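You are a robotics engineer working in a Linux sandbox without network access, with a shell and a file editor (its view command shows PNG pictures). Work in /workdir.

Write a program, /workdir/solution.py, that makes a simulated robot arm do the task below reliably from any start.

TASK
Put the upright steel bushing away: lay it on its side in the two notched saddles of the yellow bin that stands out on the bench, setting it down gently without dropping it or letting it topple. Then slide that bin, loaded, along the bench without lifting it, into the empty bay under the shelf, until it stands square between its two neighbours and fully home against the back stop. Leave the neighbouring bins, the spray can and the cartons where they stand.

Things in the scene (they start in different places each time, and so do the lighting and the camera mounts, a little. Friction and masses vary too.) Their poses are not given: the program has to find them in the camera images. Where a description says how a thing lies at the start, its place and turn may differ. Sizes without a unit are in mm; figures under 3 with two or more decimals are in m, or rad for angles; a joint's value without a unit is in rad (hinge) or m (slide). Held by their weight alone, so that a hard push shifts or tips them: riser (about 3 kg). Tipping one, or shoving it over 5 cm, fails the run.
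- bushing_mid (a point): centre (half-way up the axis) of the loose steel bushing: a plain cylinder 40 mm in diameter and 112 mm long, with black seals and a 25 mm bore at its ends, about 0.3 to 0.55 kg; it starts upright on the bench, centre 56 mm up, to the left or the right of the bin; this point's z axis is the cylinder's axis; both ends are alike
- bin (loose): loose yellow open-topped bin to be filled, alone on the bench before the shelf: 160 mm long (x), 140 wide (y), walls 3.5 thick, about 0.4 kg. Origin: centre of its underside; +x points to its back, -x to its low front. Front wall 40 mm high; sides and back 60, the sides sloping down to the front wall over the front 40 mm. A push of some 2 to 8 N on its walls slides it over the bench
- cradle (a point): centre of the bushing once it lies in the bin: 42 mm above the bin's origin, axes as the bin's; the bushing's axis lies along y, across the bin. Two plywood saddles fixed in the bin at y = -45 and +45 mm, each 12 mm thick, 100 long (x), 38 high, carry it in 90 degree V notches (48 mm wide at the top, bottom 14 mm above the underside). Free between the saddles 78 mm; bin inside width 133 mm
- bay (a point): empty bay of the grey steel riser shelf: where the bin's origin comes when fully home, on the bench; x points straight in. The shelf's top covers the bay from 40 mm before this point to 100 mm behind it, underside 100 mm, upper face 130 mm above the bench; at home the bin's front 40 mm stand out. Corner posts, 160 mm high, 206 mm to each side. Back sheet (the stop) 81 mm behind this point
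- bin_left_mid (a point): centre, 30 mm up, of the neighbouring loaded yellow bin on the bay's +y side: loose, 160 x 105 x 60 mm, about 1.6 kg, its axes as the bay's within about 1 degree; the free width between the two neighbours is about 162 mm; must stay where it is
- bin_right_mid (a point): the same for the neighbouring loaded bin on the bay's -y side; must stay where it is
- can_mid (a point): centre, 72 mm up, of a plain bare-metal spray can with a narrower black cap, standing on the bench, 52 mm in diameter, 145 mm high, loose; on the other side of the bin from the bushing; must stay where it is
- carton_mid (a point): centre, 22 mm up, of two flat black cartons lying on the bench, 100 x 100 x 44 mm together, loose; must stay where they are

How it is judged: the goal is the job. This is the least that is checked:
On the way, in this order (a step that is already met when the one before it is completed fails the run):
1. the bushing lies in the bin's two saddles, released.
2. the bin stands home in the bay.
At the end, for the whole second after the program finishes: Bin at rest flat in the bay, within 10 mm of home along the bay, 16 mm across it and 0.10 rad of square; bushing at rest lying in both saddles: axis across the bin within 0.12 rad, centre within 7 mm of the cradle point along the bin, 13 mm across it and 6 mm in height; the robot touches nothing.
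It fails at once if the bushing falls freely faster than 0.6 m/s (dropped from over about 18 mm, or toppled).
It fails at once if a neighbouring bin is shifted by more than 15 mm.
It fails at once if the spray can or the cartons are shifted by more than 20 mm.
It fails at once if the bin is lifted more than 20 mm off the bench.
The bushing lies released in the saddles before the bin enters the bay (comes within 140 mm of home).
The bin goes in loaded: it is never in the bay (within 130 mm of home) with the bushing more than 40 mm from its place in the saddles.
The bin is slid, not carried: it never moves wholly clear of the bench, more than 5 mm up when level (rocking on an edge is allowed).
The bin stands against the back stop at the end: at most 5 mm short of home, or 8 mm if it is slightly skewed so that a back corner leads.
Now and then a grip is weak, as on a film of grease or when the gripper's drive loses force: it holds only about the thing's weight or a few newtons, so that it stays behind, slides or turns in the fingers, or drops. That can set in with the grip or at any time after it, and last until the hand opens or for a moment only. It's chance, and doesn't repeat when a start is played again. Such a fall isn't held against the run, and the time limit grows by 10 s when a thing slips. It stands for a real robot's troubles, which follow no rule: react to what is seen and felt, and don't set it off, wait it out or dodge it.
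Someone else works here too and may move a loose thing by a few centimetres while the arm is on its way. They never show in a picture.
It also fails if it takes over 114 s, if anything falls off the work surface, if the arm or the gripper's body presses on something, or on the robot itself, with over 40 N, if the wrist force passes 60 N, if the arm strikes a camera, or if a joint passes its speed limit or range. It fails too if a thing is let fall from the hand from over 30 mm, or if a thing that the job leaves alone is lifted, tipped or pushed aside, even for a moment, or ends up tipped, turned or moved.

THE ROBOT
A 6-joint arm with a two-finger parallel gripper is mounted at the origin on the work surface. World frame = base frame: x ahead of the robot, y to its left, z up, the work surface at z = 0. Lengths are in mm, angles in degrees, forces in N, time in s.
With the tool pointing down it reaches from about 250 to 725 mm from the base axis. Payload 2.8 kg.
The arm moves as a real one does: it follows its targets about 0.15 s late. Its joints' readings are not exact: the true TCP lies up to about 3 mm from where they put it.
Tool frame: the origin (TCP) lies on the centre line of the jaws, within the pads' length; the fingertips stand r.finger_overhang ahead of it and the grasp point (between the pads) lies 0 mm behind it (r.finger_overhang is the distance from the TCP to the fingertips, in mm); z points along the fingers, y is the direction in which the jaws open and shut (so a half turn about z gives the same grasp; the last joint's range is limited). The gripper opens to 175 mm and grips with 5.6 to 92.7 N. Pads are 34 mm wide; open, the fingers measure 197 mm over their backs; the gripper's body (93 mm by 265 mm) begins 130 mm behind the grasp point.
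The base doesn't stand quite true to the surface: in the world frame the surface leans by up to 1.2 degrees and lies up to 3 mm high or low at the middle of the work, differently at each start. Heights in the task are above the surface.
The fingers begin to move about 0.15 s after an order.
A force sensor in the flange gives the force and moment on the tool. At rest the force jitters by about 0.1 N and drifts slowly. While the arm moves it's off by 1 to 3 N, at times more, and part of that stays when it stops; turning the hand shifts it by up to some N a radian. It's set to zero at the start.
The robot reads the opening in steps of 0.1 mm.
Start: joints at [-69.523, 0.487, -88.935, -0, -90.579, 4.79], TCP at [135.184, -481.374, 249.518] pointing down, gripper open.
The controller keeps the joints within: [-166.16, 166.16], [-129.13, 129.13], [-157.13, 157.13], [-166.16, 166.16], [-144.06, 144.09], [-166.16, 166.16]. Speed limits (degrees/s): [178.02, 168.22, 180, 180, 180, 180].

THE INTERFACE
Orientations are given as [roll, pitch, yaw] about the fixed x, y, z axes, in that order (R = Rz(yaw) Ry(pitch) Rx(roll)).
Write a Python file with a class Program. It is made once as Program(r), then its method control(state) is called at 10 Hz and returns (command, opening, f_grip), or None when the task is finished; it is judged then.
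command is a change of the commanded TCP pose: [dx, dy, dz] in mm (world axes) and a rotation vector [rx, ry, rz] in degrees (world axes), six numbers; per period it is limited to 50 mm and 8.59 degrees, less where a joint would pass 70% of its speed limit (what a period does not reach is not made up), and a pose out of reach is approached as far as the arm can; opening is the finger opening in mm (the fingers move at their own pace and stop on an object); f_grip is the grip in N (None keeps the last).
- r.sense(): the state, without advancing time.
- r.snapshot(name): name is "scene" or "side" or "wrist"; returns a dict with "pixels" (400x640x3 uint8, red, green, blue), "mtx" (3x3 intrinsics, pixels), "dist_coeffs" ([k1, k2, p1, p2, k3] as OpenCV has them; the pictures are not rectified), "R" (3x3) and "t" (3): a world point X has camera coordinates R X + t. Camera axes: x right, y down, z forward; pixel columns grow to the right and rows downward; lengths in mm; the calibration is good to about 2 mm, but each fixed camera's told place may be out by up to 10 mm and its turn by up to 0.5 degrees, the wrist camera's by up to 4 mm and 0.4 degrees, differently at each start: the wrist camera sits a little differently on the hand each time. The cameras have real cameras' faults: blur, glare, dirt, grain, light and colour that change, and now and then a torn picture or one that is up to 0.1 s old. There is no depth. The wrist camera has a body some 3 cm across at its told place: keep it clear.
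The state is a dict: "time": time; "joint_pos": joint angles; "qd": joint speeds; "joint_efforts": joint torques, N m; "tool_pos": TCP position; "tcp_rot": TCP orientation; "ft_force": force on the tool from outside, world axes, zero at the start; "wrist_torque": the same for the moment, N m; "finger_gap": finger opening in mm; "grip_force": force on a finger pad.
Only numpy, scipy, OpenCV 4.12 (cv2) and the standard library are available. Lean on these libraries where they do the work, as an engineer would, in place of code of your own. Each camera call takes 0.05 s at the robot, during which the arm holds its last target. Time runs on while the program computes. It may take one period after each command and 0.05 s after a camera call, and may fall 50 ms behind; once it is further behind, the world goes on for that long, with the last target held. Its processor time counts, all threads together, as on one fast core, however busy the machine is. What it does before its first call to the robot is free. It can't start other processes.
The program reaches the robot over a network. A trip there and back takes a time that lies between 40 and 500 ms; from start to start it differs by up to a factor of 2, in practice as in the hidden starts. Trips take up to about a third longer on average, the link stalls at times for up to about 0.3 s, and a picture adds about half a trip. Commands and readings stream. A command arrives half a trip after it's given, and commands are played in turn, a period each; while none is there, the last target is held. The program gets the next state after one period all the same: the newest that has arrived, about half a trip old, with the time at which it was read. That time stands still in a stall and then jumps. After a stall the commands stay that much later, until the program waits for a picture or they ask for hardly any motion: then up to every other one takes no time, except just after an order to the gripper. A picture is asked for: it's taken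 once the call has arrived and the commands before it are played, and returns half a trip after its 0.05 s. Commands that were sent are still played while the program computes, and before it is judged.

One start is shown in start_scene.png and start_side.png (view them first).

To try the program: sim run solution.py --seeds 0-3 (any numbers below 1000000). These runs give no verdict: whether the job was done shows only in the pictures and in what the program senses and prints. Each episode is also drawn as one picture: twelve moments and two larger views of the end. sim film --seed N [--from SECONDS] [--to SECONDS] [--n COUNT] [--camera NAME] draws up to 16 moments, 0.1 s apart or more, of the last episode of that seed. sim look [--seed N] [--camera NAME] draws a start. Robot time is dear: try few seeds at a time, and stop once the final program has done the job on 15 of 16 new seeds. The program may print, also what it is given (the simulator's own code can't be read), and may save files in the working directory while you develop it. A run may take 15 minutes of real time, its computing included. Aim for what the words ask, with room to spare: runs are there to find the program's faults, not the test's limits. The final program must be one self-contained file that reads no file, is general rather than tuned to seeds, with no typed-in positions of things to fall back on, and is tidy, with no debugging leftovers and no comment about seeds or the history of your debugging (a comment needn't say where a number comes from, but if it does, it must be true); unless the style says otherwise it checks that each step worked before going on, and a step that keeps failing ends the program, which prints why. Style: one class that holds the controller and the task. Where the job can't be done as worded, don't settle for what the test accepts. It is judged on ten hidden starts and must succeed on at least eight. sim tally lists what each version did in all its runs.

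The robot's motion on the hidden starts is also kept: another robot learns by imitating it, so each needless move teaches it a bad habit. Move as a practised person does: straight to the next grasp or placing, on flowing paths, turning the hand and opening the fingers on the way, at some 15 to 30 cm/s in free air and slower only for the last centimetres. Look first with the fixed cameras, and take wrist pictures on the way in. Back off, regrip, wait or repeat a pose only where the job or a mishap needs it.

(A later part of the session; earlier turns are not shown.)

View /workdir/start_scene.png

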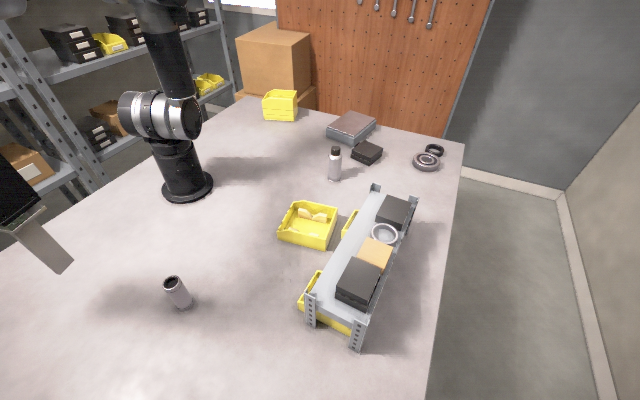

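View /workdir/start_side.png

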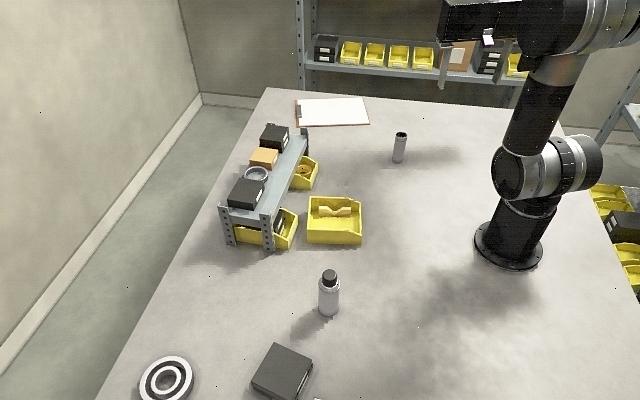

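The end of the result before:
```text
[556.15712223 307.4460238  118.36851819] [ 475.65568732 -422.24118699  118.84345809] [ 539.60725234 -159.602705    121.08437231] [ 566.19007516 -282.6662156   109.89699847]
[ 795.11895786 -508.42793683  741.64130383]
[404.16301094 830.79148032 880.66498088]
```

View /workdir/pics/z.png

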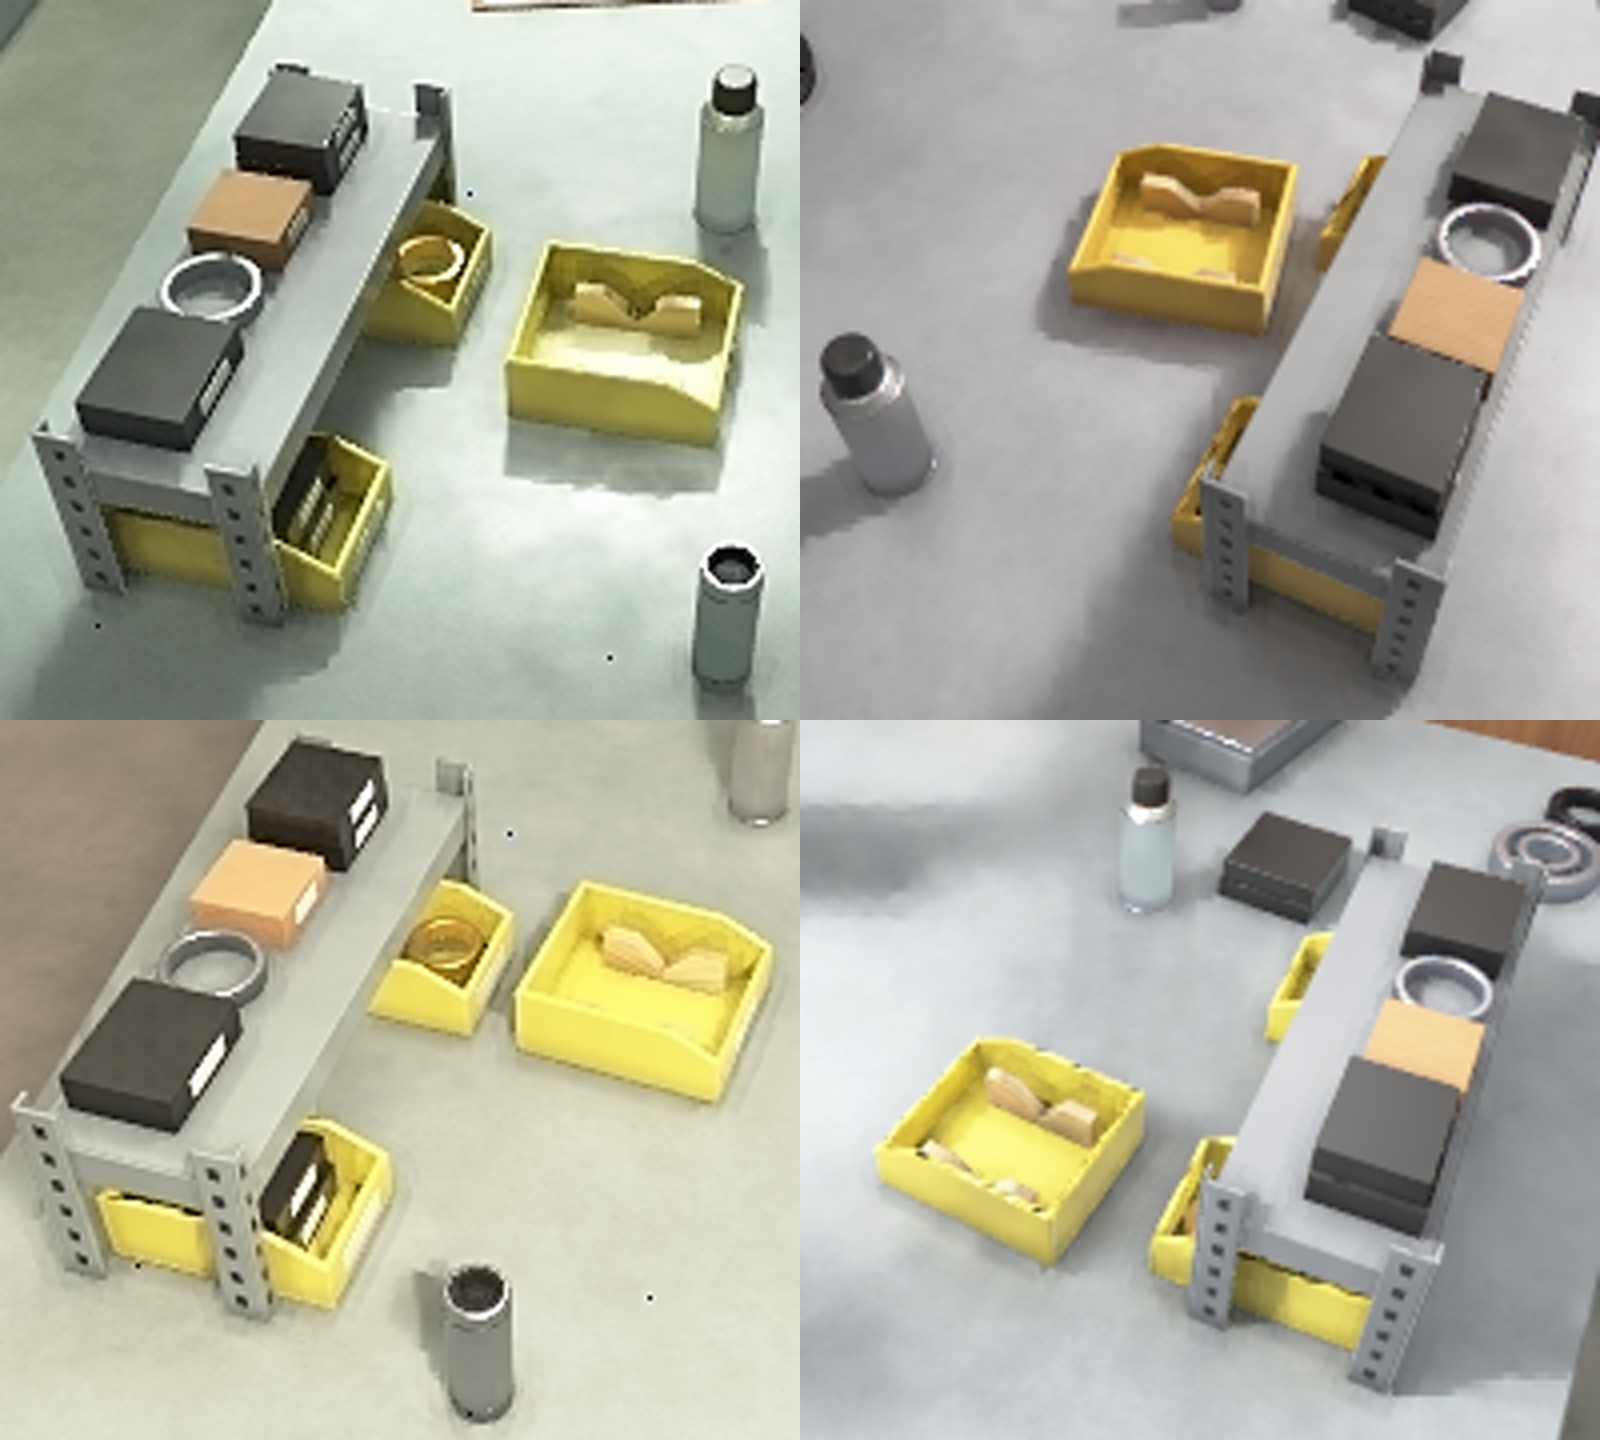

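```bash
cd /workdir; cat > t1.py <<'E'
import pickle,cv2,numpy as np
for n,roi in (('scene',(slice(120,360),slice(170,470))),('side',(slice(110,350),slice(150,450)))):
  out=[]
  for i in range(16):
    im=pickle.load(open(f'd/s{i}.pkl','rb'))[n]['pixels'][roi].astype(np.float32)
    im=cv2.GaussianBlur(im,(0,0),0.8)
    w=np.median(im.reshape(-1,3),0); im/=w
    y=(np.minimum(im[...,0],im[...,1])-im[...,2])/(im[...,1]+0.15)
    out.append(np.clip(y*400,0,255).astype(np.uint8))
  cv2.imwrite(f'pics/y_{n}.png',np.vstack([np.hstack(out[j*4:j*4+4]) for j in range(4)]))
E
python3 t1.py
```

View /workdir/pics/y_scene.png

View /workdir/pics/y_side.png

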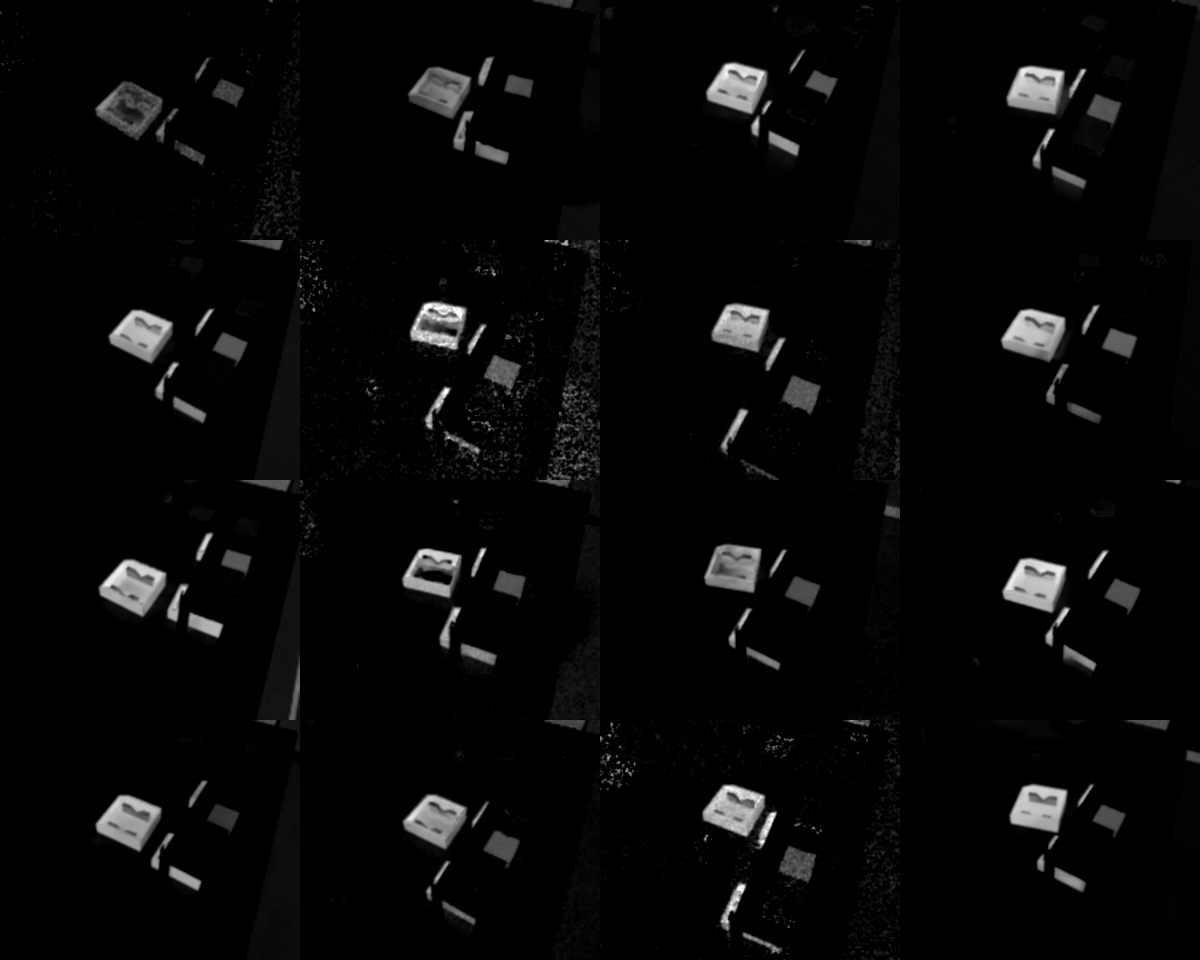

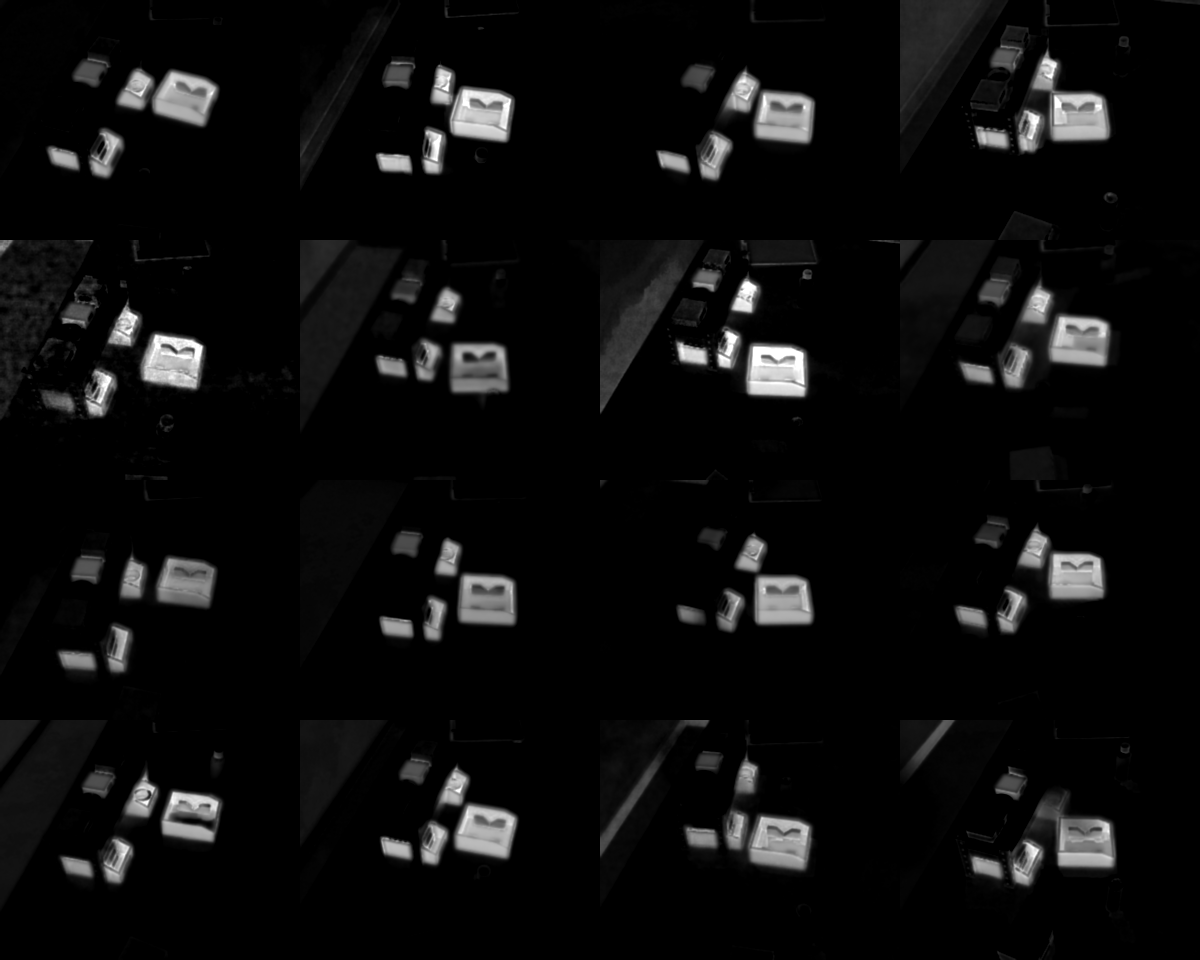

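```bash
cd /workdir; cat > pr2.py <<'E'
import numpy as np, pickle
from scipy.spatial.transform import Rotation as Rot
def rot(yaw,tilt): return Rot.from_euler('ZYX',[yaw,-tilt,180],degrees=True)
class Program:
    def __init__(s,r):
        s.r=r; s.st=r.sense(); s.log=[]; s.pics=[]
        s.p=np.r_[s.st['tool_pos'],s.st['tcp_rot'][2],0]; s.open=175; s.g=s.run()
    def move(s,q,T):
        a=s.p.copy(); n=int(T*10)
        for k in range(1,n+1):
            u=k/n; p=a+(np.array(q)-a)*(3*u*u-2*u**3)
            c=np.r_[p[:3]-s.p[:3],(rot(*p[3:])*rot(*s.p[3:]).inv()).as_rotvec(degrees=True)]; s.p=p
            yield c,s.open,40
    def pic(s):
        for i in range(3): yield np.zeros(6),s.open,40
        d={n:s.r.snapshot(n) for n in ('wrist','scene','side')}; d['state']=s.r.sense(); d['cmd']=s.p; s.pics.append(d)
        print(s.p,np.round(d['state']['tool_pos'],1),np.round(d['state']['joint_pos'],1),np.round(d['state']['ft_force'],1))
    def run(s):
        s.open=90
        yield from s.move([530,-265,220,-27,35],3); yield from s.pic()
        yield from s.move([480,-30,220,-90,-30],3); yield from s.pic()
        yield from s.move([480,-30,130,-90,-35],1); yield from s.pic()
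        s.open=175
        yield from s.move([420,-20,130,0,25],3); yield from s.pic()
        yield from s.move([300,-20,400,20,0],3); yield from s.pic()
        pickle.dump((s.log,s.pics),open('d/p2.pkl','wb'))
    def control(s,st):
        s.st=st; s.log.append((st,s.p.copy())); return next(s.g,None)
E
sim run pr2.py --seeds 1; python3 -c "
import pickle,cv2,numpy as np
log,p=pickle.load(open('d/p2.pkl','rb'))
cv2.imwrite('pics/z.png',np.vstack([np.hstack([d[n]['pixels'][:,:,::-1] for n in ('wrist','scene','side')]) for d in p[:4]]))"
```

View /workdir/pics/z.png

```text
seed 1: ran (21.82 s)
  peaks (forces smoothed over 0.04 s; joint_speed as a share of its limit): {'wrist_N': 1.14, 'joint_speed': 0.23}
  printed:
    [ 530. -265.  220.  -27.   35.] [ 530.  -265.3  220.4] [ -19.8  -21.1 -120.1   -5.7  -46.4    9.8] [-0.7  3.5  1.4]
    [480. -30. 220. -90. -30.] [480.1 -30.3 220.6] [-21.6   6.6 -89.4  27.8 -95.3  68.3] [-0.7 -1.7 -1.8]
    [480. -30. 130. -90. -35.] [480.1 -30.3 130.7] [-24.6  13.2 -94.6  31.5 -88.7  60. ] [-0.3 -1.2 -1.9]
    [420. -20. 130.   0.  25.] [420.1 -20.3 130.6] [   4.9  -43.6 -140.1   -2.4  -58.6    5.7] [0.  4.4 1.3]
    [300. -20. 400.  20.   0.] [300.1 -20.3 400.6] [   4.1  -26.7  -93.7    0.  -113.   -15.9] [ 0.8  4.9 -0.5]
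seed 1 drawn, picture: /workdir/pics/film_19_1.png
1 run
```

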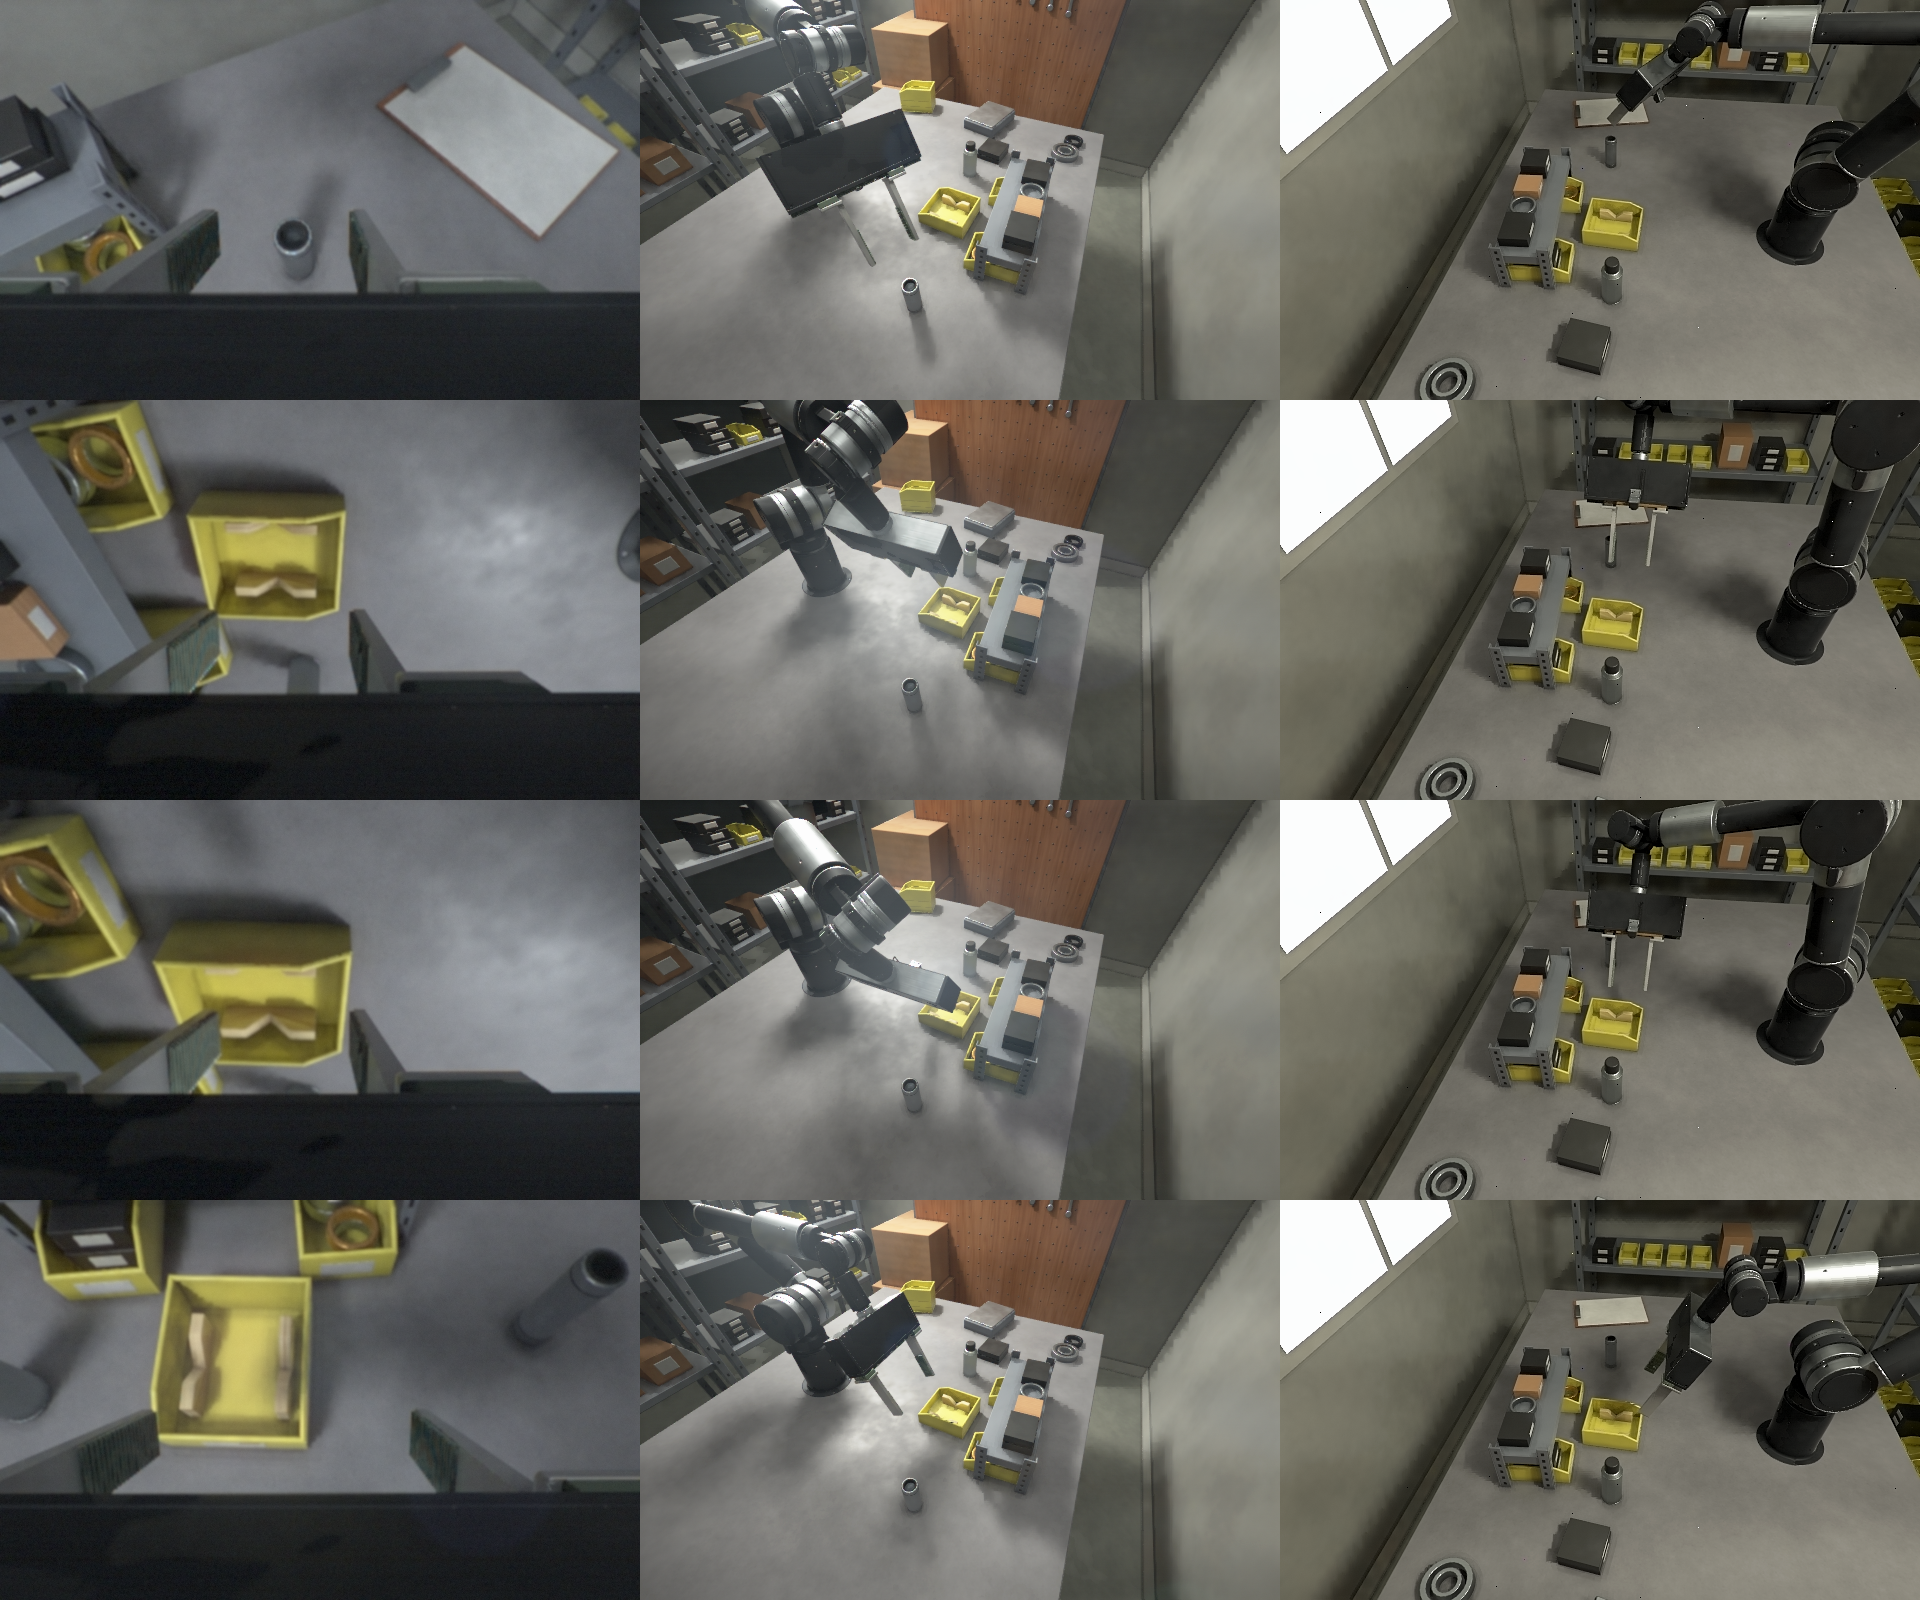

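```bash
cd /workdir; cat > kin.py <<'E'
import pickle,numpy as np
from scipy.spatial.transform import Rotation as Rot
from scipy.optimize import least_squares
def fk(q,p,sg=(1,1,-1,1,-1,1)):
    q=np.radians(q)*sg
    R=np.eye(3);X=np.zeros(3);o=[]
    for a,ax,off in zip(q,'zyyzyz',([0,0,0],[p[0],p[1],p[2]],[p[3],0,p[4]],[p[5],0,p[6]],[0,0,0],[0,p[7],0])):
        X=X+R@off; R=R@Rot.from_euler(ax,a).as_matrix();o.append(X)
    return X+R@[0,0,p[8]],R,o
if __name__=='__main__':
  log,pics=pickle.load(open('d/p2.pkl','rb'))
  S=[l[0] for l in log][::3]
  import itertools
  for s4,s6 in itertools.product((1,-1),(1,-1)):
    sg=(1,1,-1,s4,-1,s6)
    r=least_squares(lambda p:np.concatenate([fk(s['joint_pos'],p,sg)[0]-s['tool_pos'] for s in S]),np.ones(9)*100)
    print(sg,np.round(r.x,1),np.abs(r.fun).max(),[np.round(Rot.from_matrix(fk(s['joint_pos'],r.x,sg)[1].T@Rot.from_euler('xyz',s['tcp_rot'],degrees=True).as_matrix()).as_rotvec(degrees=True),1) for s in S[::20]])
  for d in pics:
    s=d['state'];R=Rot.from_euler('xyz',s['tcp_rot'],degrees=True).as_matrix();w=d['wrist']
    print(np.round(R.T@(-w['R'].T@w['t']-s['tool_pos']),2),np.round(Rot.from_matrix(w['R']@R).as_rotvec(degrees=True),2),s['time'])
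  for l in log[:45]: print(round(l[0]['time'],3),np.round(l[0]['tool_pos'],1),np.round(l[1][:3],1),np.round(l[0]['ft_force'],1),l[0]['finger_gap'])
E
python3 kin.py
```

```text
(1, 1, -1, 1, -1, 1) [  0.    8.7 289.   -0.  351.4  -0.  495.3 -50.4 395.9] 4.1382008930668235e-11 [array([ -0.,   0., 180.]), array([ -0.,   0., 180.]), array([ -0.,   0., 180.])]
(1, 1, -1, 1, -1, -1) [  0.    8.7 289.   -0.  351.4  -0.  495.3 -50.4 395.9] 4.1382008930668235e-11 [array([   0. ,   -0. , -170.4]), array([  0. ,   0. , -52.3]), array([   0.,   -0., -173.])]
(1, 1, -1, -1, -1, 1) [  87.5   14.7  -69.5  -37.2  -47.2 -240.   405.5  -32.3 -127.5] 143.61759903853044 [array([  0.,   0., 180.]), array([ 50.1,  24.6, 167.4]), array([ -0.2,  -3.9, 178.6])]
(1, 1, -1, -1, -1, -1) [  87.5   14.7  -69.5  -37.2  -47.2 -240.   405.5  -32.3 -127.5] 143.61759903853044 [array([   0. ,   -0. , -170.4]), array([  0. , -38.3, -54. ]), array([   0. ,    3.8, -174.3])]
[  67.3    22.86 -230.75] [  8.55   8.43 -89.64] 4.425
[  66.93   22.34 -230.34] [  8.53   8.49 -89.64] 8.8833
[  66.96   22.4  -230.5 ] [  8.51   8.53 -89.65] 11.3917
[  67.37   22.   -230.33] [  8.61   8.56 -89.56] 15.9167
[  66.92   22.44 -230.26] [  8.51   8.53 -89.66] 20.4
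0.0 [ 135.1 -481.   248.9] [ 135.1 -481.   248.9] [0. 0. 0.] 174.906
0.0 [ 135.1 -481.   248.9] [ 136.4 -480.3  248.8] [0. 0. 0.] 174.906
0.092 [ 135.1 -481.   248.9] [ 140.1 -478.3  248.5] [ 0.1 -0.1 -0. ] 174.906
0.192 [ 135.1 -481.   248.9] [ 146.2 -475.   248.1] [ 0.  -0.  -0.1] 174.906
0.283 [ 135.2 -481.   249.3] [ 154.3 -470.6  247.5] [-0.2 -0.3  0.2] 173.92200000000003
0.392 [ 137.3 -479.8  249.4] [ 164.4 -465.   246.8] [-0.7 -0.3  0.1] 153.504
0.475 [ 140.8 -478.   249.1] [ 176.2 -458.6  245.9] [-0.4 -0.   0.2] 133.086
0.592 [ 147.5 -474.5  248.6] [ 189.6 -451.3  244.9] [-0.8 -0.3  0. ] 103.68900000000001
0.65 [ 151.8 -472.2  248.2] [ 204.4 -443.2  243.8] [-0.6 -0.1 -0.3] 94.09500000000001
0.783 [ 164.8 -465.1  247.3] [ 220.4 -434.4  242.7] [-0.4  0.2 -0.2] 90.282
0.867 [ 174.6 -459.8  246.7] [ 237.5 -425.   241.4] [-0.5  0.2 -0.1] 90.036
0.992 [ 191.2 -450.7  245.6] [ 255.4 -415.2  240.1] [-0.1  0.2  0.3] 90.036
1.092 [ 206.  -442.6  244.6] [ 274.1 -405.   238.7] [-0.8  0.8  0.6] 90.036
1.192 [ 222.1 -433.9  243.5] [ 293.3 -394.5  237.3] [-0.5  0.6  0. ] 90.036
1.283 [ 237.7 -425.3  242.3] [ 312.8 -383.8  235.9] [0.2 1.2 0.9] 90.036
1.367 [ 252.5 -417.2  241.3] [ 332.6 -373.   234.5] [0.4 1.3 1.4] 90.036
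1.467 [ 271. -407.  240.] [ 352.3 -362.2  233. ] [0.5 1.8 0.1] 90.036
1.575 [ 291.6 -395.7  238.5] [ 371.8 -351.5  231.6] [-0.1  2.1 -0. ] 90.036
1.692 [ 314.3 -383.2  236.9] [ 391.  -341.   230.2] [-0.1  1.5  0.8] 90.036
1.792 [ 334.  -372.4  235.4] [ 409.7 -330.8  228.8] [-1.   2.7  1.3] 90.036
1.867 [ 348.7 -364.3  234.4] [ 427.6 -321.   227.5] [-0.1  2.4  2.8] 90.036
1.992 [ 373.1 -350.9  232.6] [ 444.7 -311.7  226.2] [-0.2  2.5  1.1] 90.036
2.092 [ 392.2 -340.3  231.2] [ 460.7 -302.9  225.1] [0.5 2.6 0.8] 90.036
2.192 [ 410.8 -330.1  229.8] [ 475.5 -294.8  224. ] [0.9 3.7 0.7] 90.036
2.292 [ 428.6 -320.2  228.5] [ 488.9 -287.5  223. ] [0.9 3.3 1.7] 90.036
2.392 [ 445.6 -310.8  227.3] [ 500.7 -281.   222.1] [0.4 3.2 1.8] 90.036
2.492 [ 461.5 -302.   226.3] [ 510.8 -275.5  221.4] [-0.   3.7  1. ] 90.036
2.592 [ 476.3 -293.9  226.3] [ 518.9 -271.   220.8] [-0.3  4.   1.1] 90.036
2.692 [ 489.7 -286.6  226.4] [ 525.  -267.8  220.4] [-0.3  3.1  1.9] 90.036
2.792 [ 501.4 -280.3  225.5] [ 528.7 -265.7  220.1] [-0.5  3.7  2. ] 90.036
2.892 [ 511.1 -275.2  223.8] [ 530. -265.  220.] [-0.8  3.7  1.6] 90.036
2.983 [ 518.3 -271.5  222.4] [ 530. -265.  220.] [-0.9  3.6  1.1] 90.036
3.092 [ 524.5 -268.5  221.3] [ 530. -265.  220.] [-0.7  3.8  0.7] 90.036
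3.192 [ 527.9 -266.8  220.9] [ 530. -265.  220.] [-0.3  3.4  1. ] 90.036
4.525 [ 530.  -265.3  220.4] [ 529.8 -264.2  220. ] [-0.6  3.8  1.3] 90.036
4.617 [ 530.  -265.3  220.4] [ 529.4 -262.   220. ] [-0.7  3.6  1.3] 90.036
4.7 [ 530.  -265.3  220.4] [ 528.6 -258.4  220. ] [-1.   3.6  1.3] 90.036
4.825 [ 530.3 -264.5  220. ] [ 527.6 -253.6  220. ] [-0.7  3.3  1.7] 90.036
4.9 [ 530.  -263.2  218.8] [ 526.3 -247.6  220. ] [-0.8  3.3  1.3] 90.036
5.017 [ 528.9 -260.7  219. ] [ 524.8 -240.6  220. ] [-0.5  2.7  1.8] 90.036
5.125 [ 528.4 -256.4  219.5] [ 523.1 -232.6  220. ] [0.1 2.7 1.8] 90.036
5.217 [ 527.5 -251.6  219.5] [ 521.2 -223.8  220. ] [-0.3  3.6  1.3] 90.036
5.308 [ 526.8 -246.7  219.4] [ 519.2 -214.2  220. ] [-0.3  2.9  1.2] 90.036
5.417 [ 525.  -239.8  219.4] [ 517.  -204.1  220. ] [-0.   2.3  0.5] 90.036
5.517 [ 523.5 -231.9  219.5] [ 514.8 -193.4  220. ] [0.3 2.6 1.8] 90.036
```

```bash
cd /workdir; python3 -c "
import pickle,cv2,numpy as np
log,p=pickle.load(open('d/p2.pkl','rb'))
z=lambda a,f:cv2.resize(np.clip(a[:,:,::-1]*1.5,0,255).astype('uint8'),None,fx=f,fy=f,interpolation=cv2.INTER_CUBIC)
a=np.hstack([z(p[0]['wrist']['pixels'][190:290,245:345],6),z(p[3]['wrist']['pixels'][20:170,490:640],4),z(p[0]['wrist']['pixels'][190:310,320:440],5)])
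b=np.hstack([z(p[3]['wrist']['pixels'][0:300,0:450],2),z(p[2]['wrist']['pixels'][0:300,0:450],2)])
cv2.imwrite('pics/z.png',np.vstack([a,b]))"
```

View /workdir/pics/z.png

View /workdir/pics/film_19_1.png

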